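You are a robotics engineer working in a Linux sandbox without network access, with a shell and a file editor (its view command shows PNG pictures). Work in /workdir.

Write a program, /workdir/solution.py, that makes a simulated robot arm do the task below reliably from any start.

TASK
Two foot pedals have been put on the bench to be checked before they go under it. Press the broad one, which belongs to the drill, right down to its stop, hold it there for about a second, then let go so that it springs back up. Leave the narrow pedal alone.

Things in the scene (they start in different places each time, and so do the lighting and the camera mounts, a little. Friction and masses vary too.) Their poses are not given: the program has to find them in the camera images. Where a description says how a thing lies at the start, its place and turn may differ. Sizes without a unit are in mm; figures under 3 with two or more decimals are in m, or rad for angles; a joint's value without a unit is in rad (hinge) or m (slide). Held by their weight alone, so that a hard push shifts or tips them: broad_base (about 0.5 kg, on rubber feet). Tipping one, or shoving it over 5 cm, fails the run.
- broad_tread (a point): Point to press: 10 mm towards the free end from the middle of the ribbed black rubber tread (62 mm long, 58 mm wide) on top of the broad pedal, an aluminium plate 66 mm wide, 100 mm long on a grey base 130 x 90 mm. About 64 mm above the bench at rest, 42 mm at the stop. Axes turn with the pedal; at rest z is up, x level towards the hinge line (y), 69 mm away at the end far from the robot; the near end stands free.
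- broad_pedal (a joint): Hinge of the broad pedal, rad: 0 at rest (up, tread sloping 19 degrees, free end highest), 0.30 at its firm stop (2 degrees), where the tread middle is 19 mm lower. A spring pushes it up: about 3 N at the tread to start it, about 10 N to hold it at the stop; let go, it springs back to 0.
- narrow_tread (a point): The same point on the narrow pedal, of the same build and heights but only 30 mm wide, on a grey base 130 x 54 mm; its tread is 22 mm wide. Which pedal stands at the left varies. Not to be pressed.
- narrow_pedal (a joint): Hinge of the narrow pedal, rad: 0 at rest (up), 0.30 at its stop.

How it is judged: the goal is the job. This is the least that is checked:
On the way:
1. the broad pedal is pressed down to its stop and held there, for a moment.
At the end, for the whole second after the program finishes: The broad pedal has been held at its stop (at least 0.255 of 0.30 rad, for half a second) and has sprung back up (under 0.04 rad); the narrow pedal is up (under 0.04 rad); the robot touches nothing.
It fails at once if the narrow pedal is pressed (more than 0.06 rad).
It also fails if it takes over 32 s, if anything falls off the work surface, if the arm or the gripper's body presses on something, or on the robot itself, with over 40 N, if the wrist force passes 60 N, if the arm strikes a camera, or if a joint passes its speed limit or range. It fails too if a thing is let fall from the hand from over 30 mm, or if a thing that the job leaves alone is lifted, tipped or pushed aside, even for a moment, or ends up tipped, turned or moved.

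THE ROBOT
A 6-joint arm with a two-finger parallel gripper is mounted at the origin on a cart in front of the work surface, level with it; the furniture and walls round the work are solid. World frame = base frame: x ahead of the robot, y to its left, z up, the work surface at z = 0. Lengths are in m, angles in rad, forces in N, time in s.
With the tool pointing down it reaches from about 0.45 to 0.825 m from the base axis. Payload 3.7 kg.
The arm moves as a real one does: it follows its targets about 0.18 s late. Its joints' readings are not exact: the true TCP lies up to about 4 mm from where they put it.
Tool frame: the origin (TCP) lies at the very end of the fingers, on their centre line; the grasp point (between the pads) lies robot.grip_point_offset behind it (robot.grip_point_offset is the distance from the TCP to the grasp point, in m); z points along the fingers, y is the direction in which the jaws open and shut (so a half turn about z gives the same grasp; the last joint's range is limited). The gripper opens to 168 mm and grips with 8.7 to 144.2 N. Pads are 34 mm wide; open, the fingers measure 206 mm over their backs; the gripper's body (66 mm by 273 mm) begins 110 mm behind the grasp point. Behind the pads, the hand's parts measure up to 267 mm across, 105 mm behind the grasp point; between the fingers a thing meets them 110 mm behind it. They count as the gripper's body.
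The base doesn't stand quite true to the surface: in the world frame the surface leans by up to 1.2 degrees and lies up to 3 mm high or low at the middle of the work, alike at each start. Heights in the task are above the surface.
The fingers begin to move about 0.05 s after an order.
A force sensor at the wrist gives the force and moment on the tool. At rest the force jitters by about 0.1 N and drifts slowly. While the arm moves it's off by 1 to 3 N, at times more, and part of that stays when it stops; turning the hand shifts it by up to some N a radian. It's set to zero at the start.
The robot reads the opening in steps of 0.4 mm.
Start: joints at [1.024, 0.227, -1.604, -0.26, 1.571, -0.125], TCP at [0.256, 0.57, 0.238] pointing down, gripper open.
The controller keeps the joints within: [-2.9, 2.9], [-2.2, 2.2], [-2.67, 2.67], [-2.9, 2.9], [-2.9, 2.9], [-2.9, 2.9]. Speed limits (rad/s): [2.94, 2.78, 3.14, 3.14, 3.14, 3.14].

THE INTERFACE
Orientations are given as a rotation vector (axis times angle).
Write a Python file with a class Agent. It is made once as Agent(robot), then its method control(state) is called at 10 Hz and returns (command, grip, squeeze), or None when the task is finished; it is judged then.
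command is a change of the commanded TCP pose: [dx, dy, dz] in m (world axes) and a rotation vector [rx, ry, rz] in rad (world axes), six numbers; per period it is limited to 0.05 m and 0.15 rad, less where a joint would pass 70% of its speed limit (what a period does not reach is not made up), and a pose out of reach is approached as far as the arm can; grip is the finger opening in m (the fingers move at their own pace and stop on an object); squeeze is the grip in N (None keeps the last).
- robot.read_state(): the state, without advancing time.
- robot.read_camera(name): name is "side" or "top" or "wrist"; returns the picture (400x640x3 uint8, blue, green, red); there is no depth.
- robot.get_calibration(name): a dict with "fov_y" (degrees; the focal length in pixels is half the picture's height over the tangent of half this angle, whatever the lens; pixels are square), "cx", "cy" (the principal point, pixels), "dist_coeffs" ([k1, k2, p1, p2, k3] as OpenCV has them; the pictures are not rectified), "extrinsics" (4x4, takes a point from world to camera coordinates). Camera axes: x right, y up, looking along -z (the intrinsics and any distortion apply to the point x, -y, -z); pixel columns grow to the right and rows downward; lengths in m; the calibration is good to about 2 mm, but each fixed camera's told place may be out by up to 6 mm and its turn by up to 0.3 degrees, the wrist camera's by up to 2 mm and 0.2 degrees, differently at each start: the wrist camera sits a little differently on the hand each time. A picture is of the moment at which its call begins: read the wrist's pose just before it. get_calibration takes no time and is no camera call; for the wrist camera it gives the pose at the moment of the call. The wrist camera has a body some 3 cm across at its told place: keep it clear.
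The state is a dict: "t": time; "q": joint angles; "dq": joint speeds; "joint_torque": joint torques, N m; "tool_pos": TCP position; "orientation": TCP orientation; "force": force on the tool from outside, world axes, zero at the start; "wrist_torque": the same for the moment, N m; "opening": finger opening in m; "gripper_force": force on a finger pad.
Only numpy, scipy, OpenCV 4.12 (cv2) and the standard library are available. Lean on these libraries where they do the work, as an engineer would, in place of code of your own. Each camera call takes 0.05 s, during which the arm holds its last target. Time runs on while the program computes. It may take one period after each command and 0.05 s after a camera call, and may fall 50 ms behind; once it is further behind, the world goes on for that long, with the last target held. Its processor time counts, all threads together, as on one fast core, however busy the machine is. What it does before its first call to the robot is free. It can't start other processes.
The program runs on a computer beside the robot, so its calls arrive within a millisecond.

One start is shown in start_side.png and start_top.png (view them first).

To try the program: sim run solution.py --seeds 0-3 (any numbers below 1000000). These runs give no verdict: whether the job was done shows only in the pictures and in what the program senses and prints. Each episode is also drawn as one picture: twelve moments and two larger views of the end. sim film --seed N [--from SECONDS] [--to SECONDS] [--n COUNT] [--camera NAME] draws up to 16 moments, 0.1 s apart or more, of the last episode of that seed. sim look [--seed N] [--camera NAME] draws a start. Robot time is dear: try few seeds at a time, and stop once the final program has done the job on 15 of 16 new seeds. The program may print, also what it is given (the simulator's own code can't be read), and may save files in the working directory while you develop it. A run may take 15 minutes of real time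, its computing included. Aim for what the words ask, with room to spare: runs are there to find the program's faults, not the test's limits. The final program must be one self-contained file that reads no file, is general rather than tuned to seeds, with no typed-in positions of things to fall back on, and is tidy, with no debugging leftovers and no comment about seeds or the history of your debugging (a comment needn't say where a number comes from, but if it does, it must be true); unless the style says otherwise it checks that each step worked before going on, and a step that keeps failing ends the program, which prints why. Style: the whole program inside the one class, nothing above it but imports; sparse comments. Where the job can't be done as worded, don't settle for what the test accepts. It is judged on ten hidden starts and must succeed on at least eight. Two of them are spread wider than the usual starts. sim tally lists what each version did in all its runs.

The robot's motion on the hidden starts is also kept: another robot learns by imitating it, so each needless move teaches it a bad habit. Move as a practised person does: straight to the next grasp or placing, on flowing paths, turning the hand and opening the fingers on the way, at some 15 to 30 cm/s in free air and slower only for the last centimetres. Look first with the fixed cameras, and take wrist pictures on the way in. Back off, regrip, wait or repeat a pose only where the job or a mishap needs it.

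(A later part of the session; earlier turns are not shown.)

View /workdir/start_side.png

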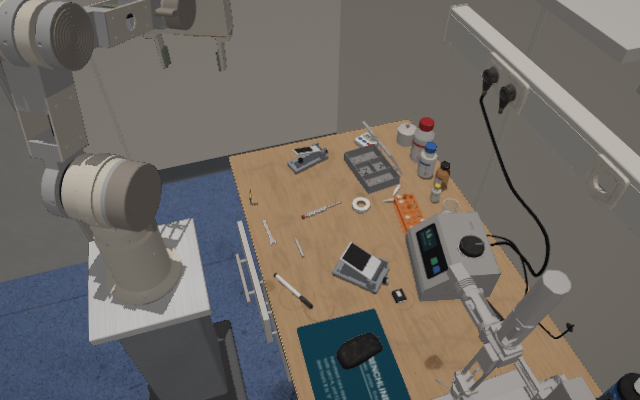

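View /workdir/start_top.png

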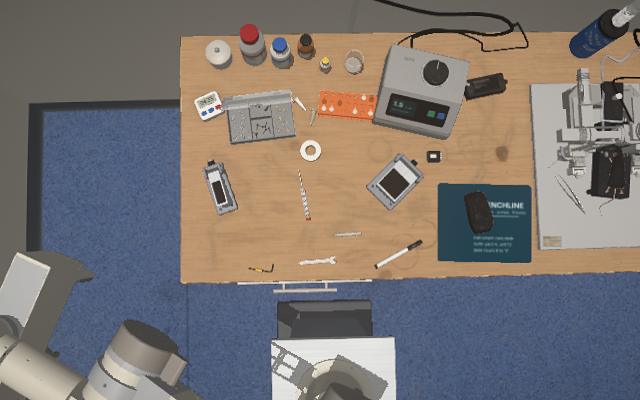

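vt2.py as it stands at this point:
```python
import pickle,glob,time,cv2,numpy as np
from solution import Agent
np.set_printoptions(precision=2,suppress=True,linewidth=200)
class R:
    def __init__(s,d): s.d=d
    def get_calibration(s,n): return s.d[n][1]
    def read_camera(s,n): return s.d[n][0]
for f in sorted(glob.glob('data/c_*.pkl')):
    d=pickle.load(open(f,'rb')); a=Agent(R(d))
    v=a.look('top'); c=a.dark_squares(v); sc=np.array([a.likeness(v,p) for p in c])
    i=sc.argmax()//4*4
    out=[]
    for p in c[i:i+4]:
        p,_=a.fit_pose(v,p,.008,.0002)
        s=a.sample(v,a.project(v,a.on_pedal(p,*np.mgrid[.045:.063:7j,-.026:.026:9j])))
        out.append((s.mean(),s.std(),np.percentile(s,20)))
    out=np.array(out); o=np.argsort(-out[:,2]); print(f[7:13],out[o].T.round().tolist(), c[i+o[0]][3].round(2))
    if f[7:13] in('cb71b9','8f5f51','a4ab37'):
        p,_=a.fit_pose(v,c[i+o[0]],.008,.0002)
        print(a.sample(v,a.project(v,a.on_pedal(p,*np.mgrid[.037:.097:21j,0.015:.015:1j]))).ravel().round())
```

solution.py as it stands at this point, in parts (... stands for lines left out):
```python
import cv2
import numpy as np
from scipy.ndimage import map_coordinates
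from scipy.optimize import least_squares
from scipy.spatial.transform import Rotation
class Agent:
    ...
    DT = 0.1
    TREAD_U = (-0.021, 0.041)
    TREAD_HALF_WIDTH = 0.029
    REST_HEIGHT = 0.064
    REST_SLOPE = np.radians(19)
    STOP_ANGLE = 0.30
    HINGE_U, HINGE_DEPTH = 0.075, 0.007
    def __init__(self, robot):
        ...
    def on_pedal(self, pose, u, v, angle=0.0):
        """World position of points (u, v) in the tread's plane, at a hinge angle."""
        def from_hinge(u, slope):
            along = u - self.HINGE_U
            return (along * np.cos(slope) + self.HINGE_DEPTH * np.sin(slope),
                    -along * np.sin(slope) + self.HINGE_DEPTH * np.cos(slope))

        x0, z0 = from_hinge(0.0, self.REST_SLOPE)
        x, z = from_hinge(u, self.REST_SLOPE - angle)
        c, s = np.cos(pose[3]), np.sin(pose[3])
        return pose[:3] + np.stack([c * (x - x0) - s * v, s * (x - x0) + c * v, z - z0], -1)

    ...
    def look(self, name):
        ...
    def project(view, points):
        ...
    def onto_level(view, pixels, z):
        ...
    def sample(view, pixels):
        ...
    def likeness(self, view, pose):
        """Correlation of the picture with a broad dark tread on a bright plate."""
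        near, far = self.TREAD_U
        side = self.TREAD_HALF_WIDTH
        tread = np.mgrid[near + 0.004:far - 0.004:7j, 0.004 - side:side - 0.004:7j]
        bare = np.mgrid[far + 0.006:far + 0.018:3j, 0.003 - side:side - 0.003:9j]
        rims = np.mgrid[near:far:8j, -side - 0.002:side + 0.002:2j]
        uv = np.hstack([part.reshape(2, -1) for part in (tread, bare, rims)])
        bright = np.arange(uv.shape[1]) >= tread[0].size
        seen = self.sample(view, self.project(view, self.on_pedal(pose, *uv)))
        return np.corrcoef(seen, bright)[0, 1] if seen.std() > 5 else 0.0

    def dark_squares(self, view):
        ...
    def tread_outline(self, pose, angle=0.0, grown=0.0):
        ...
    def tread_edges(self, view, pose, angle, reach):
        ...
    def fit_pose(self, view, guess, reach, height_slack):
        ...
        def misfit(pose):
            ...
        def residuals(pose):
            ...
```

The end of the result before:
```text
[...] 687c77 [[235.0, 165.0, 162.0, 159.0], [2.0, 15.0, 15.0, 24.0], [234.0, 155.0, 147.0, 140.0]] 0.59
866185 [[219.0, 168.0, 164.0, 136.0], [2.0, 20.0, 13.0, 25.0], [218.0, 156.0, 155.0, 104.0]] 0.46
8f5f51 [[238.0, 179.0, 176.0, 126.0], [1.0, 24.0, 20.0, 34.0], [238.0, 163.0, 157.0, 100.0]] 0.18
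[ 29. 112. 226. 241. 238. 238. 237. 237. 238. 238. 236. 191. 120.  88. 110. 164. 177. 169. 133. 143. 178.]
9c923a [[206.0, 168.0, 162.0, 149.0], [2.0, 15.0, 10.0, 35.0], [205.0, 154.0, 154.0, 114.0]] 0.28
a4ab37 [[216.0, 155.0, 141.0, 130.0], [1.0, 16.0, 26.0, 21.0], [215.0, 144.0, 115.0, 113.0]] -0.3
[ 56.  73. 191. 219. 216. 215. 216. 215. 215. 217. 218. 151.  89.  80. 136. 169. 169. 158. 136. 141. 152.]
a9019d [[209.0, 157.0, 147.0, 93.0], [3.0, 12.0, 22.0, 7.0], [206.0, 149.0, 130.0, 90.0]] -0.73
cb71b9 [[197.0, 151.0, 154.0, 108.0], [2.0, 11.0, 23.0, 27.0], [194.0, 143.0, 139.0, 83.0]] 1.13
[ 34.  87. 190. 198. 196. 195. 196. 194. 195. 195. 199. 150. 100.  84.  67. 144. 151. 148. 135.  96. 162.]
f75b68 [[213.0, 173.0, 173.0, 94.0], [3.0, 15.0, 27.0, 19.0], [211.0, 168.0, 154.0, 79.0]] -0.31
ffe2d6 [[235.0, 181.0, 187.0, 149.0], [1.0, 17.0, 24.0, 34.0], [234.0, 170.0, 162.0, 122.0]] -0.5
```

```bash
cd /workdir; cp solution.py vis_part.py; cat > probe_tail.py <<'E'

    def control(self, state):
        import pickle
        self.state = state
        if not hasattr(self,'job'):
            self.aim = np.array(state['tool_pos']); self.turn = Rotation.from_rotvec(state['orientation'])
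            self.log=[]; self.pics=[]; self.job=self.run()
        c = next(self.job, None)
        self.log.append((state,self.aim.copy()))
        if c is None: pickle.dump((self.log,self.pics,self.pose0,self.pose),open('data/probe.pkl','wb'))
        return c

    def go(self, p, yaw):
        turn = Rotation.from_euler('xz',[np.pi,yaw])
        c = np.r_[p-self.aim,(turn*self.turn.inv()).as_rotvec()]
        self.aim, self.turn = p, turn
        return c,0.0,20.

    def snap(self):
        st=self.robot.read_state(); v=self.look('wrist'); self.pics.append((st,v)); return v

    def run(self):
        v=self.look('top'); c=self.dark_squares(v); i=np.argmax([self.likeness(v,p) for p in c])//4*4
        def bare(p):
            s=self.sample(v,self.project(v,self.on_pedal(p,*np.mgrid[.046:.062:7j,-.025:.025:9j]))); return s.mean()-2*s.std()
        pose,_=self.fit_pose(v,max(c[i:i+4],key=bare),.008,.0002)
        self.pose0=self.pose=pose
        start=self.aim.copy(); yaw0=self.turn.as_euler('xyz')[2]
        pol=lambda p:np.array([np.hypot(p[0],p[1]),np.arctan2(p[1],p[0]),p[2]])
        def path(goal):
            a,d=pol(start),pol(goal); b=(a+d)/2;b[2]=a[2];cc=d.copy();cc[2]=a[2]
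            s=np.linspace(0,1,200)[:,None]
            q=(1-s)**3*a+3*s*(1-s)**2*b+3*s*s*(1-s)*cc+s**3*d
            return np.c_[q[:,0]*np.cos(q[:,1]),q[:,0]*np.sin(q[:,1]),q[:,2]]
        goal=lambda:self.on_pedal(self.pose,.005,0.)+[0,0,.025]
        P=path(goal()); L=np.r_[0,np.cumsum(np.linalg.norm(np.diff(P,axis=0),axis=1))]
        s=0;vel=0;k=0
        while s<L[-1]:
            vel=min(.28,vel+.06,np.sqrt(.03**2+2*.3*max(L[-1]-s-.005,0))); s+=vel*.1
            P=path(goal()); p=np.array([np.interp(s,L,P[:,j]) for j in range(3)])
            w=min(1,s/(L[-1]-.1)); w=w*w*(3-2*w)
            if L[-1]-s<.33 and k%2==0:
                v=self.snap()
            k+=1
            yield self.go(p,yaw0+w*(pose[3]-yaw0))
        for _ in range(4): yield self.go(self.aim,pose[3])
        self.snap()
        f0=self.state['force'][2]
        a=-.3
        while a<.5 and self.state['force'][2]-f0<16:
            a+=(.02 if a<.15 else .007)
            yield self.go(self.on_pedal(pose,.005,0.,a),pose[3])
        for _ in range(10): yield self.go(self.aim,pose[3])
        self.snap()
        while a>-.2:
            a-=.06
            yield self.go(self.on_pedal(pose,.005,0.,a),pose[3])
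        for i in range(8):
            yield self.go(self.aim+[0,0,.012],pose[3])
            if i%2: self.snap()
        for _ in range(3): yield self.go(self.aim,pose[3])
        self.snap()
E
cat vis_part.py probe_tail.py > probe.py; sim run probe.py --seeds 0; python3 -c "
import pickle,numpy as np,cv2
from solution import Agent
np.set_printoptions(precision=4,suppress=True,linewidth=200)
log,pics,p0,p=pickle.load(open('data/probe.pkl','rb'))
print(p0)
for s,a in log: print('%.2f'%s['t'],s['tool_pos'],a,s['force'].round(1),round(s['opening'],3),abs(s['dq']).max().round(2))
A=Agent(None);T=[]
for s,v in pics:
    q,sh=A.fit_pose(v,p0,.018,.004)
    print('%.2f'%s['t'],s['tool_pos'],q,sh.round(2))
    im=cv2.cvtColor(v['grey'],8)
    for x in A.project(v,A.tread_outline(q)).reshape(-1,2): cv2.circle(im,tuple(x.round().astype(int).tolist()),1,(0,0,255),-1)
    T.append(im[:310,120:540])
while len(T)%4:T.append(T[0]*0)
cv2.imwrite('z.png',cv2.vconcat([cv2.hconcat(T[i:i+4]) for i in range(0,len(T),4)]))
"
```

View /workdir/z.png

```text
seed 0: ran (15.85 s)
  peaks (forces smoothed over 0.04 s; joint_speed as a share of its limit): {'wrist_N': 28.23, 'joint_speed': 0.17}
seed 0 drawn, picture: /workdir/pics/film_13_0.png
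1 run
[ 0.5126 -0.1668  0.064   0.5757]
0.00 [0.2558 0.5701 0.2383] [0.261  0.5671 0.2383] [0. 0. 0.] 0.168 0.0
0.15 [0.2559 0.5701 0.2384] [0.2713 0.561  0.2383] [-0.6  0.5 -0.1] 0.165 0.02
0.25 [0.2585 0.569  0.239 ] [0.2866 0.5515 0.2383] [-1.2  1.  -0.2] 0.151 0.1
0.35 [0.2658 0.5649 0.2391] [0.3066 0.5382 0.2383] [-1.5  2.6  0.9] 0.136 0.19
0.45 [0.2782 0.5572 0.2388] [0.3292 0.5217 0.2383] [-1.1  1.1  0.6] 0.12 0.29
0.55 [0.2954 0.5461 0.2386] [0.351  0.5041 0.2383] [-1.1  1.6 -1.7] 0.105 0.37
0.65 [0.316  0.5319 0.2387] [0.372  0.4856 0.2382] [-1.   2.3  0.1] 0.089 0.43
0.75 [0.3377 0.5154 0.2387] [0.3921 0.4661 0.238 ] [-2.1 -0.6  0.8] 0.073 0.45
0.85 [0.3592 0.4976 0.2387] [0.4113 0.4457 0.2378] [ 0.6 -1.   0.1] 0.058 0.46
0.95 [0.3799 0.4787 0.2386] [0.4295 0.4245 0.2376] [-0.6 -0.6 -1.1] 0.042 0.46
1.05 [0.3996 0.4589 0.2385] [0.4467 0.4024 0.2373] [0.3 0.6 0.1] 0.027 0.46
1.15 [0.4185 0.4381 0.2383] [0.4629 0.3795 0.2369] [ 1.1  0.4 -0.2] 0.011 0.47
1.25 [0.4363 0.4166 0.238 ] [0.4779 0.3559 0.2363] [-0.1  0.3  0.1] 0.001 0.47
1.35 [0.4532 0.3942 0.2377] [0.4919 0.3317 0.2357] [-0.3  1.4 -2.1] 0.0 0.47
1.45 [0.4689 0.3711 0.2372] [0.5047 0.3068 0.2349] [ 0.3 -1.2 -0.4] 0.0 0.47
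1.55 [0.4836 0.3472 0.2366] [0.5162 0.2813 0.234 ] [0.4 1.3 0.2] 0.0 0.47
1.65 [0.4971 0.3227 0.236 ] [0.5266 0.2553 0.2329] [1.1 1.4 0.9] 0.0 0.48
1.75 [0.5095 0.2976 0.2351] [0.5357 0.2289 0.2315] [ 0.4  1.3 -0.7] 0.0 0.48
1.85 [0.5206 0.2719 0.2341] [0.5434 0.202  0.23  ] [ 1.8 -0.3 -0.7] 0.0 0.48
1.95 [0.5305 0.2457 0.233 ] [0.5499 0.1748 0.2281] [ 2.6  0.2 -0.9] 0.0 0.48
2.05 [0.5391 0.2191 0.2316] [0.5551 0.1474 0.226 ] [2.7 0.2 0.2] 0.0 0.49
2.15 [0.5464 0.1921 0.2299] [0.5589 0.1198 0.2235] [ 0.1  1.  -0.7] 0.0 0.49
2.25 [0.5524 0.1648 0.228 ] [0.5613 0.092  0.2205] [ 1.6 -0.2  1.1] 0.0 0.49
2.40 [0.5583 0.1278 0.225 ] [0.5624 0.0643 0.217 ] [ 1.1 -0.7 -1. ] 0.0 0.36
2.50 [0.5607 0.1066 0.2228] [0.5621 0.0366 0.2129] [ 0.4  0.9 -0.5] 0.0 0.41
2.65 [0.5626 0.0723 0.2187] [0.5604 0.0091 0.2081] [ 1.4 -0.6 -0.1] 0.0 0.36
2.75 [0.5629 0.0511 0.2159] [ 0.5574 -0.0182  0.2023] [ 2.   2.  -1.1] 0.0 0.41
2.90 [0.5614 0.0169 0.2102] [ 0.5531 -0.045   0.1954] [ 1.7 -1.3  0.4] 0.0 0.36
3.00 [ 0.5598 -0.004   0.2063] [ 0.5476 -0.0711  0.1869] [ 0.6 -1.2  0.9] 0.0 0.41
3.15 [ 0.5549 -0.0374  0.1983] [ 0.5411 -0.0962  0.1764] [ 1.5 -0.3 -0.9] 0.0 0.35
3.25 [ 0.5516 -0.0576  0.1932] [ 0.5341 -0.1186  0.1638] [1.7 0.1 1.3] 0.0 0.41
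3.40 [ 0.5438 -0.0891  0.1813] [ 0.5279 -0.1363  0.1499] [ 0.  -1.5  0.5] 0.0 0.34
3.50 [ 0.5393 -0.1071  0.1728] [ 0.5229 -0.1492  0.1352] [ 2.2  0.4 -0.1] 0.0 0.38
3.65 [ 0.5304 -0.1314  0.1559] [ 0.5195 -0.1574  0.1207] [-0.2 -1.1 -1.3] 0.0 0.34
3.75 [ 0.5269 -0.1431  0.1456] [ 0.5177 -0.1618  0.108 ] [ 1.1 -0.7  0.2] 0.0 0.44
3.90 [ 0.5209 -0.1557  0.1269] [ 0.5169 -0.1636  0.098 ] [ 0.7 -1.5 -2. ] 0.0 0.35
4.00 [ 0.5194 -0.1606  0.1172] [ 0.5166 -0.1641  0.0915] [ 0.1 -0.1  0.1] 0.0 0.38
4.15 [ 0.5169 -0.164   0.1026] [ 0.5166 -0.1642  0.0885] [ 0.8 -1.1 -1.3] 0.0 0.23
4.25 [ 0.5169 -0.1645  0.0966] [ 0.5166 -0.1642  0.0874] [ 1.5 -1.3  0.2] 0.0 0.2
4.40 [ 0.5166 -0.1644  0.0904] [ 0.5166 -0.1642  0.0874] [ 0.3 -0.3 -0.9] 0.0 0.08
4.50 [ 0.5167 -0.1644  0.0889] [ 0.5166 -0.1642  0.0874] [ 1.3 -0.5 -0.2] 0.0 0.04
4.60 [ 0.5169 -0.1644  0.0884] [ 0.5166 -0.1642  0.0874] [ 1.2 -0.4 -0. ] 0.0 0.02
4.70 [ 0.5169 -0.1644  0.0882] [ 0.5166 -0.1642  0.0874] [ 0.8 -0.5  0.1] 0.0 0.01
4.80 [ 0.5168 -0.1644  0.088 ] [ 0.5255 -0.1584  0.0789] [ 0.9 -0.5 -0.2] 0.0 0.0
4.95 [ 0.5172 -0.1641  0.0875] [ 0.5247 -0.1589  0.0778] [-0.1 -0.9  0.3] 0.0 0.07
5.05 [ 0.5212 -0.1618  0.0842] [ 0.524  -0.1594  0.0767] [ 1.7 -0.9  0.7] 0.0 0.21
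5.15 [ 0.5229 -0.1586  0.0781] [ 0.5233 -0.1599  0.0756] [ 0.2 -0.4 -1.9] 0.0 0.12
5.25 [ 0.5234 -0.1582  0.076 ] [ 0.5226 -0.1603  0.0745] [ 0.8 -1.3 -0.6] 0.0 0.06
5.35 [ 0.5244 -0.159   0.0767] [ 0.5219 -0.1608  0.0733] [ 1.4 -0.1  0.5] 0.0 0.05
5.45 [ 0.5239 -0.1597  0.0763] [ 0.5212 -0.1612  0.0722] [ 0.9 -0.6  0.3] 0.0 0.05
5.55 [ 0.5229 -0.1603  0.075 ] [ 0.5206 -0.1616  0.071 ] [ 1.1 -0.4  0.5] 0.0 0.05
5.65 [ 0.522  -0.1608  0.0734] [ 0.5199 -0.1621  0.0698] [ 0.6 -0.4  0.1] 0.0 0.04
5.75 [ 0.5212 -0.1612  0.0721] [ 0.5193 -0.1624  0.0686] [ 1.4 -0.8  0.1] 0.0 0.05
5.85 [ 0.5205 -0.1616  0.0708] [ 0.5187 -0.1628  0.0674] [ 1.2 -0.3 -0.3] 0.0 0.05
5.95 [ 0.5199 -0.162   0.0696] [ 0.5182 -0.1632  0.0661] [ 1.7 -0.7 -0. ] 0.0 0.05
6.05 [ 0.5193 -0.1624  0.0684] [ 0.5176 -0.1635  0.0649] [ 1.  -0.3 -0.1] 0.0 0.05
6.15 [ 0.5187 -0.1627  0.0671] [ 0.5171 -0.1639  0.0636] [ 1.2 -0.2 -0.1] 0.0 0.05
6.25 [ 0.5181 -0.1631  0.0659] [ 0.5166 -0.1642  0.0624] [ 0.9 -0.6 -0.2] 0.0 0.05
6.35 [ 0.5176 -0.1634  0.0646] [ 0.5161 -0.1645  0.0611] [ 1.2 -0.3  0.2] 0.0 0.05
6.45 [ 0.5171 -0.1638  0.0633] [ 0.5157 -0.1648  0.0598] [ 1.1 -0.2 -0.1] 0.0 0.05
6.55 [ 0.5166 -0.1641  0.0621] [ 0.5152 -0.1651  0.0585] [ 0.7 -0.7 -0.1] 0.0 0.05
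6.65 [ 0.5161 -0.1645  0.0608] [ 0.5148 -0.1654  0.0572] [ 1.3 -0.5 -0.2] 0.0 0.05
6.75 [ 0.5156 -0.1648  0.0595] [ 0.5144 -0.1656  0.0558] [ 1.1 -0.2  0.1] 0.0 0.05
6.85 [ 0.5153 -0.1651  0.0583] [ 0.514  -0.1659  0.0545] [1.  0.6 2.3] 0.0 0.05
6.95 [ 0.5149 -0.1653  0.057 ] [ 0.5137 -0.1661  0.0532] [0.3 0.6 3. ] 0.0 0.05
7.05 [ 0.5145 -0.1656  0.0557] [ 0.5134 -0.1663  0.0518] [0.3 0.1 3.1] 0.0 0.05
7.15 [ 0.5141 -0.1658  0.0543] [ 0.5132 -0.1664  0.0513] [0.2 0.8 3.8] 0.0 0.05
7.25 [ 0.5137 -0.166   0.0529] [ 0.5131 -0.1665  0.0509] [0.3 0.5 3. ] 0.0 0.04
7.35 [ 0.5135 -0.1662  0.052 ] [ 0.513  -0.1665  0.0504] [0.6 0.1 4. ] 0.0 0.03
7.45 [ 0.5133 -0.1663  0.0514] [ 0.5129 -0.1666  0.0499] [0.1 0.1 4. ] 0.0 0.02
7.55 [ 0.5132 -0.1664  0.051 ] [ 0.5128 -0.1667  0.0494] [0.1 0.6 4.3] 0.0 0.02
7.65 [ 0.5131 -0.1664  0.0505] [ 0.5127 -0.1667  0.0489] [-0.2  0.5  4.3] 0.0 0.02
7.75 [ 0.513  -0.1665  0.05  ] [ 0.5126 -0.1668  0.0485] [-0.4  0.8  4.3] 0.0 0.02
7.85 [ 0.5129 -0.1666  0.0494] [ 0.5126 -0.1668  0.048 ] [-0.2  0.6  4.7] 0.0 0.02
7.95 [ 0.5128 -0.1666  0.049 ] [ 0.5125 -0.1669  0.0475] [-0.6  0.6  4.9] 0.0 0.02
8.05 [ 0.5127 -0.1667  0.0485] [ 0.5124 -0.167   0.047 ] [-0.7  0.8  4.9] 0.0 0.02
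8.15 [ 0.5126 -0.1668  0.048 ] [ 0.5123 -0.167   0.0465] [-1.1  0.6  5.3] 0.0 0.02
8.25 [ 0.5125 -0.1668  0.0475] [ 0.5122 -0.1671  0.0461] [-1.3  0.2  5.6] 0.0 0.02
8.35 [ 0.5124 -0.1669  0.047 ] [ 0.5121 -0.1671  0.0456] [-1.8  0.1  6.1] 0.0 0.02
8.45 [ 0.5123 -0.167   0.0465] [ 0.5121 -0.1672  0.0451] [-1.9  0.6  6.1] 0.0 0.02
8.55 [ 0.5122 -0.167   0.046 ] [ 0.512  -0.1672  0.0446] [-1.8  0.6  5.8] 0.0 0.02
8.65 [ 0.5121 -0.1671  0.0455] [ 0.5119 -0.1672  0.0441] [-2.   0.1  5.8] 0.0 0.02
8.75 [ 0.512  -0.1671  0.045 ] [ 0.5119 -0.1673  0.0436] [-2.   0.7  6. ] 0.0 0.02
8.85 [ 0.5119 -0.1672  0.0446] [ 0.5118 -0.1673  0.0431] [-2.4  0.8  6. ] 0.0 0.02
8.95 [ 0.5118 -0.1673  0.0441] [ 0.5118 -0.1674  0.0427] [-3.1  0.5  6.3] 0.0 0.02
9.05 [ 0.5118 -0.1673  0.0436] [ 0.5117 -0.1674  0.0422] [-3.1  0.2  6.4] 0.0 0.02
9.15 [ 0.5117 -0.1674  0.0431] [ 0.5116 -0.1674  0.0417] [-2.9  0.5  6.7] 0.0 0.02
9.25 [ 0.5116 -0.1674  0.0426] [ 0.5116 -0.1675  0.0412] [-3.2  0.5  7.1] 0.0 0.02
9.35 [ 0.5115 -0.1674  0.0421] [ 0.5116 -0.1675  0.0407] [-2.9  0.6  7. ] 0.0 0.02
9.45 [ 0.5115 -0.1675  0.0416] [ 0.5115 -0.1675  0.0402] [-3.5  0.7  7.1] 0.0 0.02
9.55 [ 0.5114 -0.1675  0.0411] [ 0.5115 -0.1675  0.0397] [-3.5  0.6  6.9] 0.0 0.02
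9.65 [ 0.5113 -0.1676  0.0406] [ 0.5114 -0.1676  0.0392] [-3.7  0.1  7.4] 0.0 0.02
9.75 [ 0.5112 -0.1676  0.0401] [ 0.5114 -0.1676  0.0387] [-4.1  0.1  7.4] 0.0 0.02
9.85 [ 0.5112 -0.1677  0.0396] [ 0.5114 -0.1676  0.0383] [-4.   0.5  7.9] 0.0 0.02
9.95 [ 0.5111 -0.1677  0.0391] [ 0.5113 -0.1676  0.0378] [-4.4  0.5  8.1] 0.0 0.02
10.05 [ 0.5111 -0.1677  0.0386] [ 0.5113 -0.1677  0.0373] [-4.9  0.7  7.8] 0.0 0.02
10.15 [ 0.511  -0.1678  0.0381] [ 0.5113 -0.1677  0.0368] [-4.6  1.1  8. ] 0.0 0.02
10.25 [ 0.511  -0.1678  0.0376] [ 0.5113 -0.1677  0.0363] [-5.2  0.8  8.3] 0.0 0.02
10.35 [ 0.5109 -0.1678  0.0371] [ 0.5112 -0.1677  0.0358] [-5.   0.4  8.2] 0.0 0.02
10.45 [ 0.5109 -0.1679  0.0366] [ 0.5112 -0.1677  0.0353] [-5.3  1.1  8.2] 0.0 0.02
10.55 [ 0.5108 -0.1679  0.0361] [ 0.5112 -0.1677  0.0348] [-5.4  1.   8.6] 0.0 0.02
10.65 [ 0.5108 -0.1679  0.0356] [ 0.5112 -0.1677  0.0343] [-5.5  0.7  9. ] 0.0 0.02
10.75 [ 0.5108 -0.168   0.0351] [ 0.5112 -0.1677  0.0338] [-5.6  0.6  9.1] 0.0 0.02
10.85 [ 0.5108 -0.168   0.0347] [ 0.5112 -0.1677  0.0333] [-5.6  0.6  9.1] 0.0 0.02
10.95 [ 0.5108 -0.1681  0.0342] [ 0.5112 -0.1677  0.0328] [-8.   1.8 13.5] 0.0 0.02
11.05 [ 0.5111 -0.1682  0.034 ] [ 0.5112 -0.1677  0.0328] [-9.2  2.7 18.1] 0.0 0.02
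11.15 [ 0.5113 -0.1683  0.0339] [ 0.5112 -0.1677  0.0328] [-11.8   3.2  21.9] 0.0 0.01
11.25 [ 0.5114 -0.1684  0.0338] [ 0.5112 -0.1677  0.0328] [-12.8   3.7  24.3] 0.0 0.01
11.35 [ 0.5115 -0.1684  0.0338] [ 0.5112 -0.1677  0.0328] [-12.8   3.7  23.9] 0.0 0.0
11.45 [ 0.5115 -0.1684  0.0338] [ 0.5112 -0.1677  0.0328] [-12.8   3.8  23.9] 0.0 0.0
11.55 [ 0.5115 -0.1684  0.0338] [ 0.5112 -0.1677  0.0328] [-12.6   4.   24. ] 0.0 0.0
11.65 [ 0.5115 -0.1684  0.0338] [ 0.5112 -0.1677  0.0328] [-12.9   3.9  24.1] 0.0 0.0
11.75 [ 0.5115 -0.1684  0.0338] [ 0.5112 -0.1677  0.0328] [-12.8   3.7  24. ] 0.0 0.0
11.85 [ 0.5115 -0.1684  0.0338] [ 0.5112 -0.1677  0.0328] [-13.    3.8  24.1] 0.0 0.0
11.95 [ 0.5115 -0.1684  0.0338] [ 0.5112 -0.1677  0.0328] [-12.8   3.8  23.8] 0.0 0.0
12.05 [ 0.5115 -0.1684  0.0338] [ 0.5113 -0.1677  0.0371] [-13.    3.8  24. ] 0.0 0.0
12.20 [ 0.5115 -0.1684  0.0338] [ 0.5116 -0.1675  0.0413] [-11.7   3.4  23.6] 0.0 0.02
12.30 [ 0.5112 -0.1682  0.0349] [ 0.5121 -0.1671  0.0454] [ 5.5 -2.   6.6] 0.0 0.1
12.40 [ 0.5115 -0.168   0.0383] [ 0.5129 -0.1666  0.0496] [ 4.9 -0.6  5.6] 0.0 0.14
12.50 [ 0.5118 -0.1678  0.0423] [ 0.5138 -0.166   0.0536] [6.1 0.8 4.9] 0.0 0.15
12.60 [ 0.5123 -0.1673  0.0464] [ 0.5149 -0.1653  0.0576] [5.7 0.2 4.2] 0.0 0.16
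12.70 [ 0.513  -0.1666  0.0505] [ 0.5163 -0.1644  0.0615] [ 4.6 -2.1  2.9] 0.0 0.16
12.80 [ 0.514  -0.1659  0.0546] [ 0.5178 -0.1634  0.0653] [ 4.  -1.2  1.9] 0.0 0.16
12.90 [ 0.5151 -0.165   0.0586] [ 0.5195 -0.1623  0.069 ] [ 2.8 -1.6  1. ] 0.0 0.16
13.00 [ 0.5161 -0.1637  0.062 ] [ 0.5214 -0.1611  0.0726] [ 1.1 -0.8 -0.3] 0.0 0.15
13.10 [ 0.5179 -0.1627  0.066 ] [ 0.5235 -0.1597  0.076 ] [ 1.2  0.2 -0.7] 0.0 0.14
13.20 [ 0.52   -0.1616  0.0699] [ 0.5235 -0.1597  0.088 ] [ 0.9 -0.6  0.2] 0.0 0.14
13.30 [ 0.5217 -0.1604  0.0737] [ 0.5235 -0.1597  0.1   ] [ 1.8 -0.8 -1.4] 0.0 0.22
13.40 [ 0.522  -0.1593  0.0803] [ 0.5235 -0.1597  0.112 ] [ 0.9 -0.1 -1.8] 0.0 0.34
13.55 [ 0.524  -0.1599  0.0968] [ 0.5235 -0.1597  0.124 ] [ 1.2 -0.   0.5] 0.0 0.29
13.65 [ 0.5236 -0.1597  0.1056] [ 0.5235 -0.1597  0.136 ] [ 0.3 -0.6 -1.5] 0.0 0.37
13.80 [ 0.5241 -0.1599  0.1208] [ 0.5235 -0.1597  0.148 ] [ 0.8 -1.6  1.3] 0.0 0.3
13.90 [ 0.5235 -0.1596  0.1294] [ 0.5235 -0.1597  0.16  ] [-0.  -0.9 -0.8] 0.0 0.37
14.05 [ 0.5241 -0.1599  0.1447] [ 0.5235 -0.1597  0.172 ] [0.9 0.1 0.5] 0.0 0.29
14.15 [ 0.5235 -0.1596  0.1533] [ 0.5235 -0.1597  0.172 ] [ 0.8  0.7 -1.1] 0.0 0.36
14.30 [ 0.5244 -0.16    0.1684] [ 0.5235 -0.1597  0.172 ] [ 1.2 -0.2  1.8] 0.0 0.17
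14.40 [ 0.5243 -0.16    0.172 ] [ 0.5235 -0.1597  0.172 ] [ 1.5 -1.2  0.7] 0.0 0.07
14.50 [ 0.5234 -0.1596  0.1715] [ 0.5235 -0.1597  0.172 ] [ 1.1 -0.2 -0.2] 0.0 0.03
2.25 [0.5524 0.1648 0.228 ] [ 0.5126 -0.1668  0.064   0.5757] [0. 0. 0. 0.]
2.50 [0.5607 0.1066 0.2228] [ 0.5108 -0.1642  0.064   0.5952] [0.08 0.   0.   1.  ]
2.75 [0.5629 0.0511 0.2159] [ 0.5099 -0.1654  0.0627  0.5888] [0.17 0.5  0.   1.  ]
3.00 [ 0.5598 -0.004   0.2063] [ 0.504  -0.1758  0.0443  0.5866] [0.67 0.83 0.   1.  ]
3.25 [ 0.5516 -0.0576  0.1932] [ 0.5046 -0.1727  0.0459  0.5769] [1. 1. 1. 1.]
3.50 [ 0.5393 -0.1071  0.1728] [ 0.5051 -0.172   0.048   0.5918] [0.08 1.   0.67 1.  ]
3.75 [ 0.5269 -0.1431  0.1456] [ 0.5066 -0.1701  0.0548  0.5825] [0.5  1.   0.25 1.  ]
4.00 [ 0.5194 -0.1606  0.1172] [ 0.5067 -0.1706  0.054   0.59  ] [0.17 0.17 0.   1.  ]
4.25 [ 0.5169 -0.1645  0.0966] [ 0.5068 -0.1707  0.0538  0.5937] [0.25 0.25 0.   1.  ]
4.80 [ 0.5168 -0.1644  0.088 ] [ 0.5078 -0.1701  0.0584  0.5938] [0.25 0.25 0.   1.  ]
12.05 [ 0.5115 -0.1684  0.0338] [ 0.5054 -0.173   0.0427  0.5958] [0.17 0.25 0.   1.  ]
13.40 [ 0.522  -0.1593  0.0803] [ 0.5103 -0.1703  0.064   0.6005] [0.42 0.92 0.   1.  ]
13.65 [ 0.5236 -0.1597  0.1056] [ 0.5097 -0.1708  0.0623  0.5932] [0.08 0.25 0.   1.  ]
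13.90 [ 0.5235 -0.1596  0.1294] [ 0.5088 -0.1701  0.0612  0.5956] [0.08 0.17 0.   1.  ]
14.15 [ 0.5235 -0.1596  0.1533] [ 0.5091 -0.1702  0.0638  0.5887] [0.33 0.17 0.   1.  ]
14.50 [ 0.5234 -0.1596  0.1715] [ 0.5083 -0.1696  0.0627  0.5936] [0.17 0.25 0.   1.  ]
```

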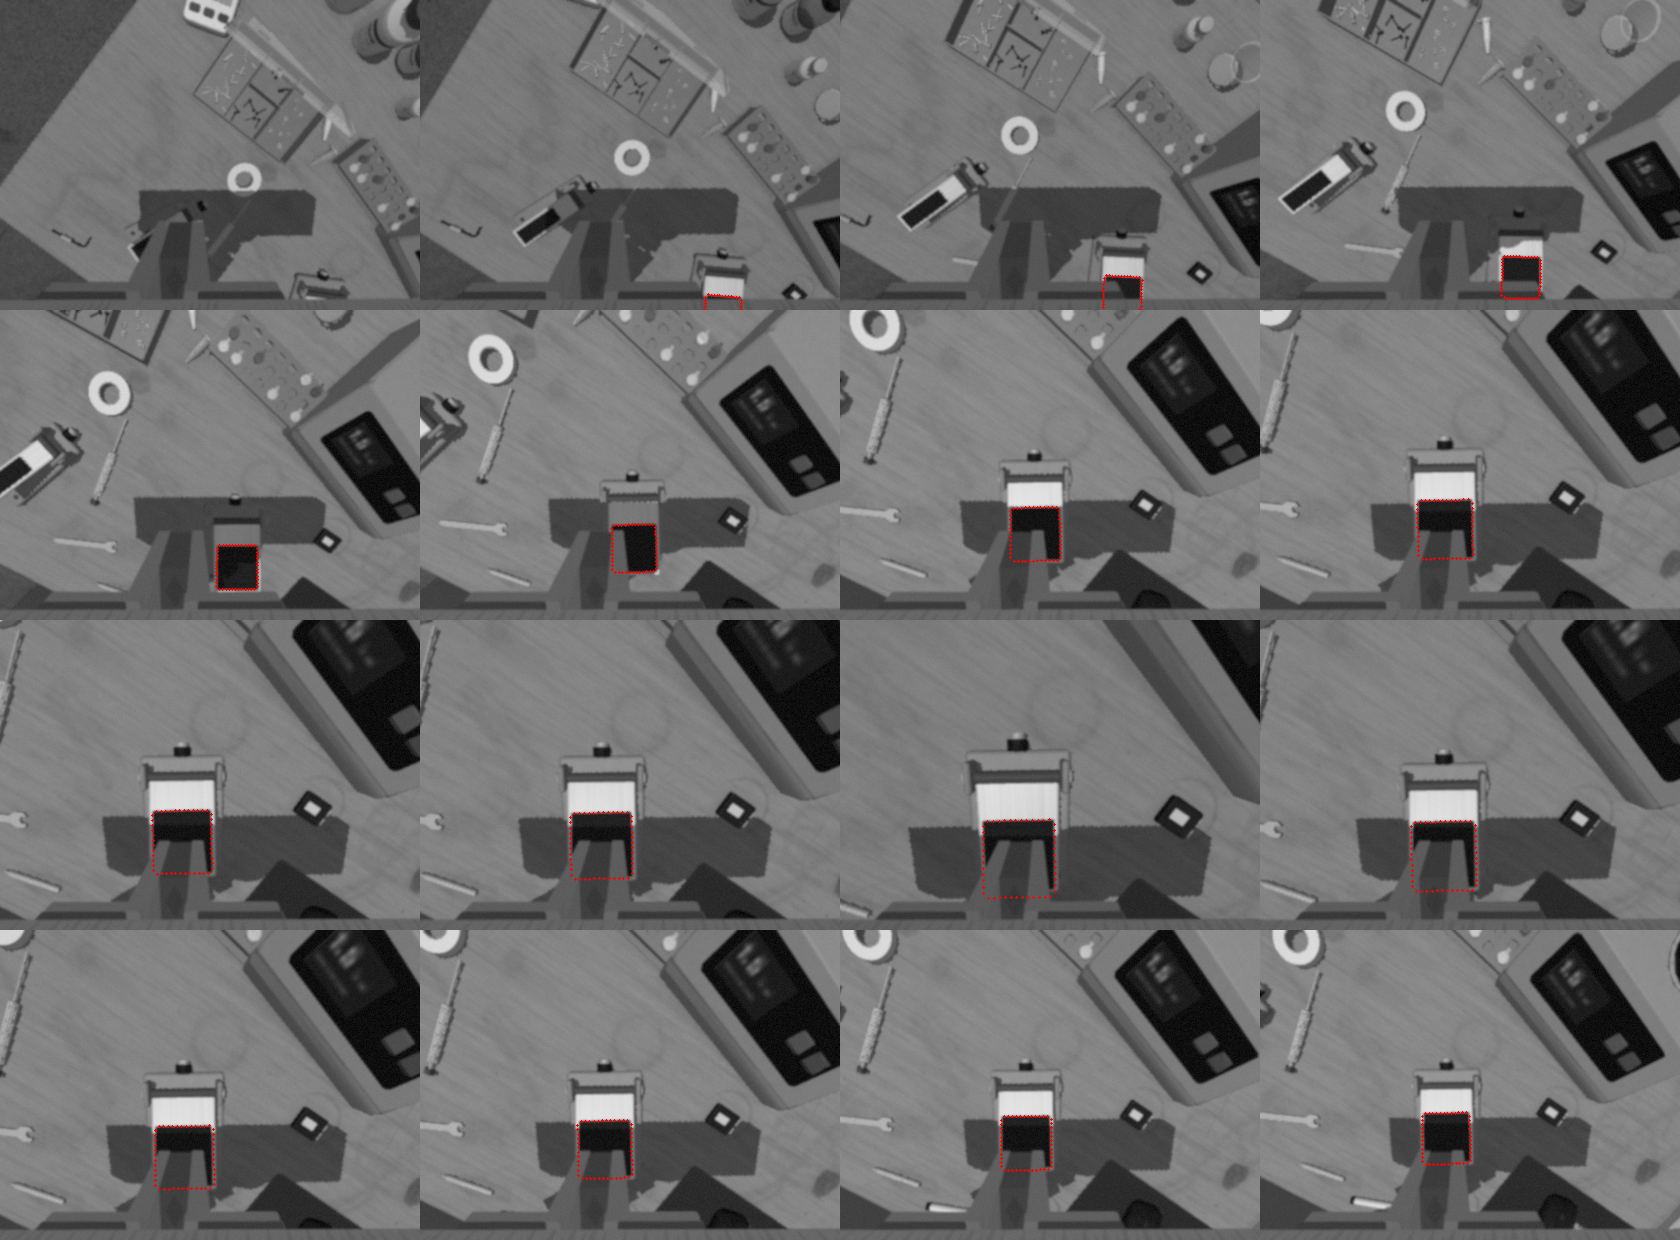

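```bash
cd /workdir; cat > solution.py <<'E'
import cv2
import numpy as np
from scipy.interpolate import BPoly
from scipy.ndimage import gaussian_filter1d, map_coordinates
from scipy.optimize import least_squares
from scipy.spatial.transform import Rotation


class Agent:
    """Presses the broad pedal to its stop with closed fingertips, holds it and lets go.

    A pedal pose is (x, y, yaw) of the point to press, at rest. On the pedal, u runs from
    that point along the plate towards the hinge, and v across the plate.
    """

    class Failure(Exception):
        pass

    DT = 0.1

    TREAD_U = (-0.021, 0.041)
    TREAD_HALF_WIDTH = 0.029
    HINGE_U, HINGE_DEPTH = 0.075, 0.007
    REST_HEIGHT, STROKE = 0.064, 0.022
    REST_SLOPE, STOP_ANGLE = np.radians(19), 0.30
    FINGER_HALF_WIDTH = 0.017

    CRUISE_SPEED, PRESS_SPEED, CREEP_SPEED = 0.28, 0.035, 0.005
    SPEED_UP, SLOW_DOWN, TURN_RATE = 0.6, 0.35, 1.4
    CLEARANCE, LIFT = 0.014, 0.09
    TOUCH_FORCE, STOP_FORCE, HOLD_FORCE, BUMP_FORCE = 2.0, 13.5, 17.0, 20.0
    HOLD_TIME = 1.0
    SQUEEZE = 20.0

    def __init__(self, robot):
        self.robot = robot
        self.job = self.run()

    def control(self, state):
        self.state = state
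        try:
            return next(self.job, None)
        except self.Failure as failure:
            print(f"Stopped: {failure}.")
            return None

    def run(self):
        self.aim = np.array(self.state["tool_pos"], float)
        self.hand = Rotation.from_rotvec(self.state["orientation"])
        side_before = self.look("side")
        self.pose = self.find_pedal()
        for _ in range(2):
            unloaded = yield from self.approach()
            fault = yield from self.press(unloaded)
            fault = fault or (yield from self.hold(unloaded))
            yield from self.let_go()
            if not fault:
                break
            print(f"Press failed: {fault}.")
        else:
            raise self.Failure("the pedal could not be held at its stop")
        yield from self.confirm_sprung_back(side_before)
        print("The broad pedal was held at its stop and has sprung back.")

    # Motion

    def move_to(self, position, yaw=None):
        turn = np.zeros(3)
        if yaw is not None:
            turn = (Rotation.from_euler("xz", [np.pi, yaw]) * self.hand.inv()).as_rotvec()
            turn /= max(1.0, np.linalg.norm(turn) / (self.TURN_RATE * self.DT))
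        command = np.concatenate([position - self.aim, turn])
        self.aim, self.hand = position, Rotation.from_rotvec(turn) * self.hand
        return command, 0.0, self.SQUEEZE

    def arc_step(self, angle, rise):
        """Step along the arc of the point to press, at a hinge angle, that rises by `rise`."""
        way = self.on_pedal(self.pose, 0.0, 0.0, angle + 0.01) - self.on_pedal(self.pose, 0.0, 0.0, angle)
        return way * rise / way[2]

    def hover_point(self):
        # The sloping tread meets the fingertips' near edge, so that edge goes on the point.
        towards_hinge = np.array([np.cos(self.pose[2]), np.sin(self.pose[2]), 0.0])
        return (self.on_pedal(self.pose, 0.0, 0.0) + self.FINGER_HALF_WIDTH * towards_hinge
                + self.arc_step(0.0, self.CLEARANCE))

    @staticmethod
    def sweep(start, goal):
        """A curve round the base that leaves level and comes down on the goal."""
        a, b = (np.array([np.hypot(x, y), np.arctan2(y, x), z]) for x, y, z in (start, goal))
        shares = np.array([[0, 0, 0], [0.6, 0.6, 0], [1, 1, 0], [1, 1, 0.25], [1, 1, 1]])
        radius, bearing, z = BPoly((a + shares * (b - a))[:, None], [0, 1])(np.linspace(0, 1, 200)).T
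        return np.column_stack([radius * np.cos(bearing), radius * np.sin(bearing), z])

    def approach(self):
        """Sweeps to just above the tread; returns the unloaded vertical force reading."""
        planned = self.hover_point()
        path = self.sweep(self.aim, planned)
        along = np.append(0, np.cumsum(np.linalg.norm(np.diff(path, axis=0), axis=1)))
        start_yaw = self.hand.as_euler("xyz")[2]
        turn, turn_length = self.pose[2] - start_yaw, max(along[-1] - 0.04, 0.02)
        cruise = min(self.CRUISE_SPEED, self.TURN_RATE * turn_length / (1.5 * abs(turn) + 1e-6))
        done, speed, shift, confirmed, readings = 0.0, 0.0, np.zeros(3), False, []
        while done < along[-1] or np.linalg.norm(self.hover_point() - self.aim) > 0.002:
            if np.linalg.norm(self.state["force"]) > self.BUMP_FORCE:
                yield from self.let_go()
                raise self.Failure("the hand met something on its way to the pedal")
            if not confirmed and self.tread_in_wrist_view():
                confirmed = self.refine_pose()
            left = max(along[-1] - done - speed * self.DT, 0.0)
            speed = min(cruise, speed + self.SPEED_UP * self.DT,
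                        np.sqrt(self.PRESS_SPEED ** 2 + 2 * self.SLOW_DOWN * left))
            done += speed * self.DT
            shift += 0.4 * (self.hover_point() - planned - shift)
            share = min(done / turn_length, 1.0)
            position = np.array([np.interp(done, along, axis) for axis in path.T]) + shift
            yield self.move_to(position, start_yaw + turn * share ** 2 * (3 - 2 * share))
            readings.append(self.state["force"][2])
        if not confirmed:
            print("No clear wrist view of the tread; going by the top camera and by touch.")
        if self.state["opening"] > 0.01:
            raise self.Failure("the fingers did not close")
        if np.linalg.norm(self.state["tool_pos"][:2] - self.aim[:2]) > 0.02:
            raise self.Failure("the pedal is out of reach")
        return np.median(readings[-5:])

    def press(self, unloaded):
        """Follows the pedal's arc down until the stop is felt; returns a fault or None."""
        touch_height = self.state["tool_pos"][2]
        while (force := self.state["force"][2] - unloaded) < self.STOP_FORCE:
            if force < self.TOUCH_FORCE:
                touch_height = self.state["tool_pos"][2]
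            if self.aim[2] < self.REST_HEIGHT - self.STROKE - 0.02:
                return "no stop was felt"
            depth = touch_height - self.aim[2]
            speed = np.clip(2.5 * (self.STROKE - depth), self.CREEP_SPEED, self.PRESS_SPEED)
            if force > 0.6 * self.STOP_FORCE:
                speed = self.CREEP_SPEED
            angle = self.STOP_ANGLE * min(depth / self.STROKE, 1.0) if force > self.TOUCH_FORCE else 0.0
            yield self.move_to(self.aim + self.arc_step(angle, -speed * self.DT))
        if touch_height - self.state["tool_pos"][2] < 0.7 * self.STROKE:
            return "the fingers were blocked short of a full stroke"
        return None

    def hold(self, unloaded):
        """Keeps a light load on the stop; returns a fault or None."""
        since, height = self.state["t"], self.state["tool_pos"][2]
        # The arm trails its target, so take back the part it has not reached yet.
        yield self.move_to(self.aim + [0, 0, 1.5 * self.CREEP_SPEED * self.DT])
        while self.state["t"] - since < self.HOLD_TIME - self.DT / 2:
            excess = self.state["force"][2] - unloaded - self.HOLD_FORCE
            yield self.move_to(self.aim + [0, 0, 1.5e-5 * excess])
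        if (self.state["force"][2] - unloaded < self.STOP_FORCE
                or abs(self.state["tool_pos"][2] - height) > 0.002):
            return "the pedal did not stay on a firm stop"
        return None

    def let_go(self):
        risen = 0.0
        for share in np.linspace(0, 1, 9)[1:]:
            rise = self.LIFT * share ** 2 * (3 - 2 * share) - risen
            angle = self.STOP_ANGLE * (1 - (risen + rise / 2) / self.STROKE)
            step = self.arc_step(angle, rise) if angle > 0 else np.array([0, 0, rise])
            risen += rise
            yield self.move_to(self.aim + step)

    def confirm_sprung_back(self, side_before):
        for _ in range(5):
            yield self.move_to(self.aim)
            if self.hinge_angle(side_before, self.look("side")) < 0.04:
                return
        raise self.Failure("the pedal was not seen to spring back")

    # Pedal geometry

    def on_pedal(self, pose, u, v, angle=0.0):
        """World position of points (u, v) in the tread's plane, at a hinge angle."""
        def from_hinge(along, slope):
            return (along * np.cos(slope) + self.HINGE_DEPTH * np.sin(slope),
                    -along * np.sin(slope) + self.HINGE_DEPTH * np.cos(slope))

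        x0, z0 = from_hinge(-self.HINGE_U, self.REST_SLOPE)
        x, z = from_hinge(u - self.HINGE_U, self.REST_SLOPE - angle)
        c, s = np.cos(pose[2]), np.sin(pose[2])
        return np.stack([pose[0] + c * (x - x0) - s * v, pose[1] + s * (x - x0) + c * v,
                         self.REST_HEIGHT + z - z0], -1)

    def tread_outline(self, pose, grown=0.0):
        """Points on the tread's left, right, free and hinge sides, shaped (4, 12, 3)."""
        near, far = self.TREAD_U
        side = self.TREAD_HALF_WIDTH
        along = np.linspace(near + 0.004, far - 0.004, 12)
        across = np.linspace(0.004 - side, side - 0.004, 12)
        one = np.ones(12)
        u = np.array([along, along, one * (near - grown), one * (far + grown)])
        v = np.array([one * (side + grown), -one * (side + grown), across, across])
        return self.on_pedal(pose, u, v)

    def bare_plate(self):
        """Points (u, v) on the bare aluminium between the tread and the hinge."""
        far, side = self.TREAD_U[1], self.TREAD_HALF_WIDTH - 0.004
        return np.mgrid[far + 0.005:far + 0.021:4j, -side:side:8j].reshape(2, -1)

    # Cameras

    def camera(self, name):
        cal = self.robot.get_calibration(name)
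        f = 200 / np.tan(np.radians(cal["fov_y"]) / 2)
        pose = np.diag([1.0, -1.0, -1.0]) @ np.asarray(cal["extrinsics"])[:3]
        return {"K": np.array([[f, 0, cal["cx"]], [0, f, cal["cy"]], [0, 0, 1]]),
                "dist": np.asarray(cal["dist_coeffs"], float),
                "R": pose[:, :3], "t": pose[:, 3], "last_row": 397}

    def wrist_camera(self):
        """The wrist camera, with its picture cut off where the fingertips begin."""
        state, view = self.robot.read_state(), self.camera("wrist")
        tip = Rotation.from_rotvec(state["orientation"]).apply([self.FINGER_HALF_WIDTH, 0, 0])
        view["last_row"] = self.project(view, state["tool_pos"] + tip)[1] - 4
        return view

    def look(self, name):
        view = self.wrist_camera() if name == "wrist" else self.camera(name)
        view["grey"] = cv2.cvtColor(self.robot.read_camera(name), cv2.COLOR_BGR2GRAY)
        return view

    @staticmethod
    def project(view, points):
        local = points.reshape(-1, 3) @ view["R"].T + view["t"]
        pixels, _ = cv2.projectPoints(local, np.zeros(3), np.zeros(3), view["K"], view["dist"])
        return pixels.reshape(*points.shape[:-1], 2)

    @staticmethod
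    def onto_level(view, pixels, z):
        flat = cv2.undistortPoints(pixels.astype(float).reshape(-1, 1, 2), view["K"], view["dist"])
        rays = cv2.convertPointsToHomogeneous(flat)[:, 0] @ view["R"]
        eye = -view["R"].T @ view["t"]
        return eye + rays * ((z - eye[2]) / rays[:, 2:])

    @staticmethod
    def visible(view, pixels):
        return ((pixels > 2) & (pixels < [637, view["last_row"]])).all(-1)

    @staticmethod
    def sample(view, pixels):
        return map_coordinates(view["grey"], [pixels[..., 1], pixels[..., 0]], float,
                               order=1, mode="nearest")

    def brightness(self, view, pose, uv, angle=0.0):
        return self.sample(view, self.project(view, self.on_pedal(pose, *uv, angle)))

    # Finding the pedal

    def find_pedal(self):
        for _ in range(3):
            view = self.look("top")
            patches = self.dark_squares(view)
            if not patches:
                continue
            poses = [max(turns, key=lambda pose: self.bareness(view, pose)) for turns in patches]
            pose, matches = self.fit_pose(view, max(poses, key=lambda pose: self.likeness(view, pose)), 0.008)
            if self.likeness(view, pose) > 0.88 and matches.min() >= 6:
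                return pose
        raise self.Failure("the broad pedal was not found in the top picture")

    def dark_squares(self, view):
        """For each dark patch of the broad tread's size, the four poses that would explain it."""
        patches = []
        middle = self.on_pedal(np.zeros(3), np.mean(self.TREAD_U), 0.0)
        for level in range(30, 160, 15):
            dark = (view["grey"] < level).astype(np.uint8)
            dark = cv2.morphologyEx(dark, cv2.MORPH_OPEN, np.ones((5, 5), np.uint8))
            for outline in cv2.findContours(dark, cv2.RETR_LIST, cv2.CHAIN_APPROX_SIMPLE)[0]:
                if not 150 < cv2.contourArea(outline) < 1500:
                    continue
                flat = self.onto_level(view, outline, middle[2])[:, :2].astype(np.float32)
                (x, y), size, turn = cv2.minAreaRect(flat)
                if 0.044 < min(size) and max(size) < 0.072 and cv2.contourArea(flat) > 0.75 * np.prod(size):
                    yaws = np.radians(turn % 90 + np.array([-180, -90, 0, 90]))
                    patches.append(np.column_stack([x - middle[0] * np.cos(yaws),
                                                    y - middle[0] * np.sin(yaws), yaws]))
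        return patches

    def bareness(self, view, pose):
        """High where the plate beyond the tread is bright and even, as on the hinge side."""
        plate = self.brightness(view, pose, self.bare_plate())
        return plate.mean() - 2 * plate.std()

    def likeness(self, view, pose):
        """Correlation of the picture with a broad dark tread on a bright plate."""
        near, far = self.TREAD_U
        side = self.TREAD_HALF_WIDTH
        tread = np.mgrid[near + 0.004:far - 0.004:7j, 0.004 - side:side - 0.004:7j].reshape(2, -1)
        rims = np.mgrid[near:far:8j, -side - 0.002:side + 0.002:2j].reshape(2, -1)
        seen = self.brightness(view, pose, np.hstack([tread, rims, self.bare_plate()]))
        bright = np.arange(seen.size) >= tread.shape[1]
        return np.corrcoef(seen, bright)[0, 1] if seen.std() > 5 else 0.0

    def tread_edges(self, view, pose, reach):
        """The step from dark to bright across each point of the outline, and which are usable."""
        outline = self.project(view, self.tread_outline(pose))
        outward = self.project(view, self.tread_outline(pose, 0.001)) - outline
        steps = np.arange(-1000 * reach, 1000 * reach, 0.25)
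        pixels = outline[:, :, None] + steps[:, None] * outward[:, :, None]
        profile = np.where(self.visible(view, pixels), self.sample(view, pixels), np.nan)
        profile = np.fmax.accumulate(profile, axis=-1)
        # Brightness ratios are the same in the hand's shadow as outside it.
        slope = np.nan_to_num(gaussian_filter1d(np.log(profile + 20), 3, order=1, mode="nearest"))
        edges = outline + steps[slope.argmax(-1)][..., None] * outward
        return edges, self.visible(view, edges) & (slope.max(-1) > 0.03)

    def fit_pose(self, view, pose, reach):
        """Lays the tread's outline on its edges; also returns the matching points on each side."""
        def misfit(pose):
            outline = self.project(view, self.tread_outline(pose))
            way, off = outline[:, -1:] - outline[:, :1], edges - outline
            return (way[..., 0] * off[..., 1] - way[..., 1] * off[..., 0]) / np.linalg.norm(way, axis=-1)

        for band in (reach, 0.006):
            edges, usable = self.tread_edges(view, pose, band)
            pose = least_squares(lambda pose: (misfit(pose) * usable).ravel(), pose, loss="soft_l1",
                                 x_scale=[0.001, 0.001, 0.03], ftol=1e-3, max_nfev=12).x
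        return pose, (usable & (abs(misfit(pose)) < 2.5)).sum(1)

    def tread_in_wrist_view(self):
        if np.linalg.norm(self.state["tool_pos"] - self.hover_point()) > 0.15:
            return False
        view = self.wrist_camera()
        left, right, _, far = self.visible(view, self.project(view, self.tread_outline(self.pose))).sum(1)
        return far == 12 and min(left, right) >= 4

    def refine_pose(self):
        pose, (left, right, _, far) = self.fit_pose(self.look("wrist"), self.pose, 0.02)
        change = abs(pose - self.pose)
        good = far >= 8 and min(left, right) >= 2 and change[:2].max() < 0.025 and change[2] < 0.15
        if good:
            self.pose[:2] = pose[:2]
        return good

    def hinge_angle(self, before, after):
        """Hinge angle that best carries the plate of an earlier picture, at rest, into a later one."""
        near, far = self.TREAD_U
        side = self.TREAD_HALF_WIDTH + 0.004
        plate = np.mgrid[near - 0.004:far + 0.02:30j, -side:side:20j].reshape(2, -1)
        at_rest = np.log(self.brightness(before, self.pose, plate) + 20)
        angles = np.linspace(0, self.STOP_ANGLE, 16)
        scores = [np.corrcoef(at_rest, np.log(self.brightness(after, self.pose, plate, angle) + 20))[0, 1]
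                  for angle in angles]
        return angles[np.argmax(scores)]
E
cat > dev_tail.py <<'E'


Base=Agent
class Agent(Base):
    def __init__(s,r):
        super().__init__(r); s.log=[]; s.pics=[]; s.ph=''
    def look(s,n):
        v=super().look(n); s.pics.append((n,s.state,v,getattr(s,'pose',np.zeros(3)).copy())); return v
    def fit_pose(s,v,p,r):
        q,m=super().fit_pose(v,p,r); print('fit t=%.2f z=%.3f'%(s.state['t'],s.state['tool_pos'][2]),p.round(4),'d',((q-p)*[1e3,1e3,57]).round(1),m); return q,m
    def hinge_angle(s,a,b):
        x=super().hinge_angle(a,b); print('hinge',x); return x
    def press(s,u): s.ph='press'; s.u=u; return super().press(u)
    def hold(s,u): s.ph='hold'; return super().hold(u)
    def let_go(s): s.ph='up'; return super().let_go()
    def control(s,st):
        c=super().control(st); s.log.append((st,s.aim.copy(),s.ph))
        if c is None:
            import pickle,hashlib
            h=hashlib.md5(s.pics[1][2]['grey'].tobytes()).hexdigest()[:6]; print('id',h)
            pickle.dump((s.log,s.pics,s.pose,s.u),open(f'data/r_{h}.pkl','wb'))
        return c
E
cat > show.py <<'E'
import pickle,sys,numpy as np
np.set_printoptions(precision=4,suppress=True,linewidth=200)
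log,pics,p,u=pickle.load(open(f'data/r_{sys.argv[1]}.pkl','rb'))
print(p,u)
for s,a,ph in log: print('%.2f'%s['t'],ph,s['tool_pos'],a,s['force'].round(1),abs(s['dq']).max().round(2))
E
cat > vt3.py <<'E'
import pickle,glob,time,cv2,numpy as np
from solution import Agent
np.set_printoptions(precision=4,suppress=True)
class R:
    def __init__(s,d): s.d=d
    def get_calibration(s,n): return s.d[n][1]
    def read_camera(s,n): return s.d[n][0]
for f in sorted(glob.glob('data/c_*.pkl')):
    d=pickle.load(open(f,'rb')); a=Agent(R(d)); t=time.process_time(); p=a.find_pedal(); t=time.process_time()-t
    v=a.look('top'); print(f,p,round(a.likeness(v,p),3),a.fit_pose(v,p,.008)[1],round(t,3))
log,pics,p0,_=pickle.load(open('data/probe.pkl','rb'))
for s,v in pics[4:10]:
    v['last_row']=218
    for d in ([0,0],[-.015,-.012],[.004,.01],[-.015,.008]):
        t=time.process_time();q,m=a.fit_pose(v,np.array([p0[0]+d[0],p0[1]+d[1],p0[3]]),.02); print(s['tool_pos'][2].round(3),q,m,round(time.process_time()-t,3))
E
python3 vt3.py
```

```text
data/c_265650.pkl [ 0.5169 -0.1455 -0.888 ] 0.992 [12 12 12 12] 0.114
data/c_2f000c.pkl [ 0.4954  0.2764 -0.0448] 0.991 [12 12 12 12] 0.074
data/c_44e821.pkl [ 0.5029 -0.1268  0.2573] 0.99 [12 12 12 12] 0.07
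data/c_687c77.pkl [ 0.5126 -0.1666  0.5714] 0.996 [12 12 12 12] 0.073
data/c_866185.pkl [ 0.4714 -0.0631  0.4514] 0.994 [12 12 12 12] 0.072
data/c_8f5f51.pkl [0.3922 0.2445 0.2133] 0.994 [12 12 12 12] 0.075
data/c_9c923a.pkl [ 0.4018 -0.185   0.2895] 0.991 [12 12 12 12] 0.078
data/c_a4ab37.pkl [ 0.5246  0.1667 -0.2997] 0.99 [12 12 12 12] 0.062
data/c_a9019d.pkl [ 0.4619  0.2344 -0.7018] 0.98 [12 12 12 12] 0.082
data/c_cb71b9.pkl [ 0.4866 -0.0301  1.1339] 0.994 [12 12 12 12] 0.084
data/c_f75b68.pkl [ 0.4305  0.3109 -0.3078] 0.989 [12 12 12 12] 0.213
data/c_ffe2d6.pkl [ 0.551   0.2378 -0.5028] 0.997 [12 12 12 12] 0.162
0.193 [ 0.5126 -0.1668  0.5757] [0 0 0 0] 0.007
0.193 [ 0.4976 -0.1788  0.5757] [0 0 0 0] 0.006
0.193 [ 0.5166 -0.1568  0.5757] [0 0 0 0] 0.006
0.193 [ 0.4976 -0.1588  0.5757] [0 0 0 0] 0.006
0.173 [ 0.5074 -0.1673  0.5927] [ 0  1  0 12] 0.021
0.173 [ 0.6378 -0.3604  0.5942] [0 0 0 7] 0.024
0.173 [ 0.5073 -0.1673  0.5922] [ 0  1  0 12] 0.026
0.173 [ 0.5073 -0.1672  0.5928] [ 0  1  0 11] 0.024
0.146 [ 0.5085 -0.1694  0.586 ] [ 4  4  0 12] 0.016
0.146 [ 0.5085 -0.1694  0.5874] [ 4  4  0 12] 0.02
0.146 [ 0.5084 -0.1693  0.5851] [ 4  4  0 12] 0.021
0.146 [ 0.5089 -0.1701  0.5876] [ 5  1  0 12] 0.028
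0.117 [ 0.508  -0.1694  0.5852] [ 2  6  0 12] 0.023
0.117 [ 0.5081 -0.1694  0.5871] [ 0  6  0 12] 0.022
0.117 [ 0.5081 -0.1695  0.5884] [ 3  6  0 12] 0.025
0.117 [ 0.5081 -0.1695  0.5922] [ 1  6  0 12] 0.026
0.097 [ 0.5088 -0.1702  0.5955] [ 5  5  0 12] 0.022
0.097 [ 0.5088 -0.1702  0.5944] [ 5  5  0 12] 0.019
0.097 [ 0.5088 -0.1702  0.5944] [ 5  5  0 12] 0.025
0.097 [ 0.5086 -0.1698  0.598 ] [ 2  6  0 12] 0.024
0.088 [ 0.5084 -0.1694  0.5918] [ 0  5  0 12] 0.021
0.088 [ 0.5085 -0.1695  0.5928] [ 0  5  0 12] 0.022
0.088 [ 0.5089 -0.1702  0.5933] [ 4  4  0 12] 0.024
0.088 [ 0.5084 -0.1695  0.5983] [ 0  5  0 12] 0.023
```

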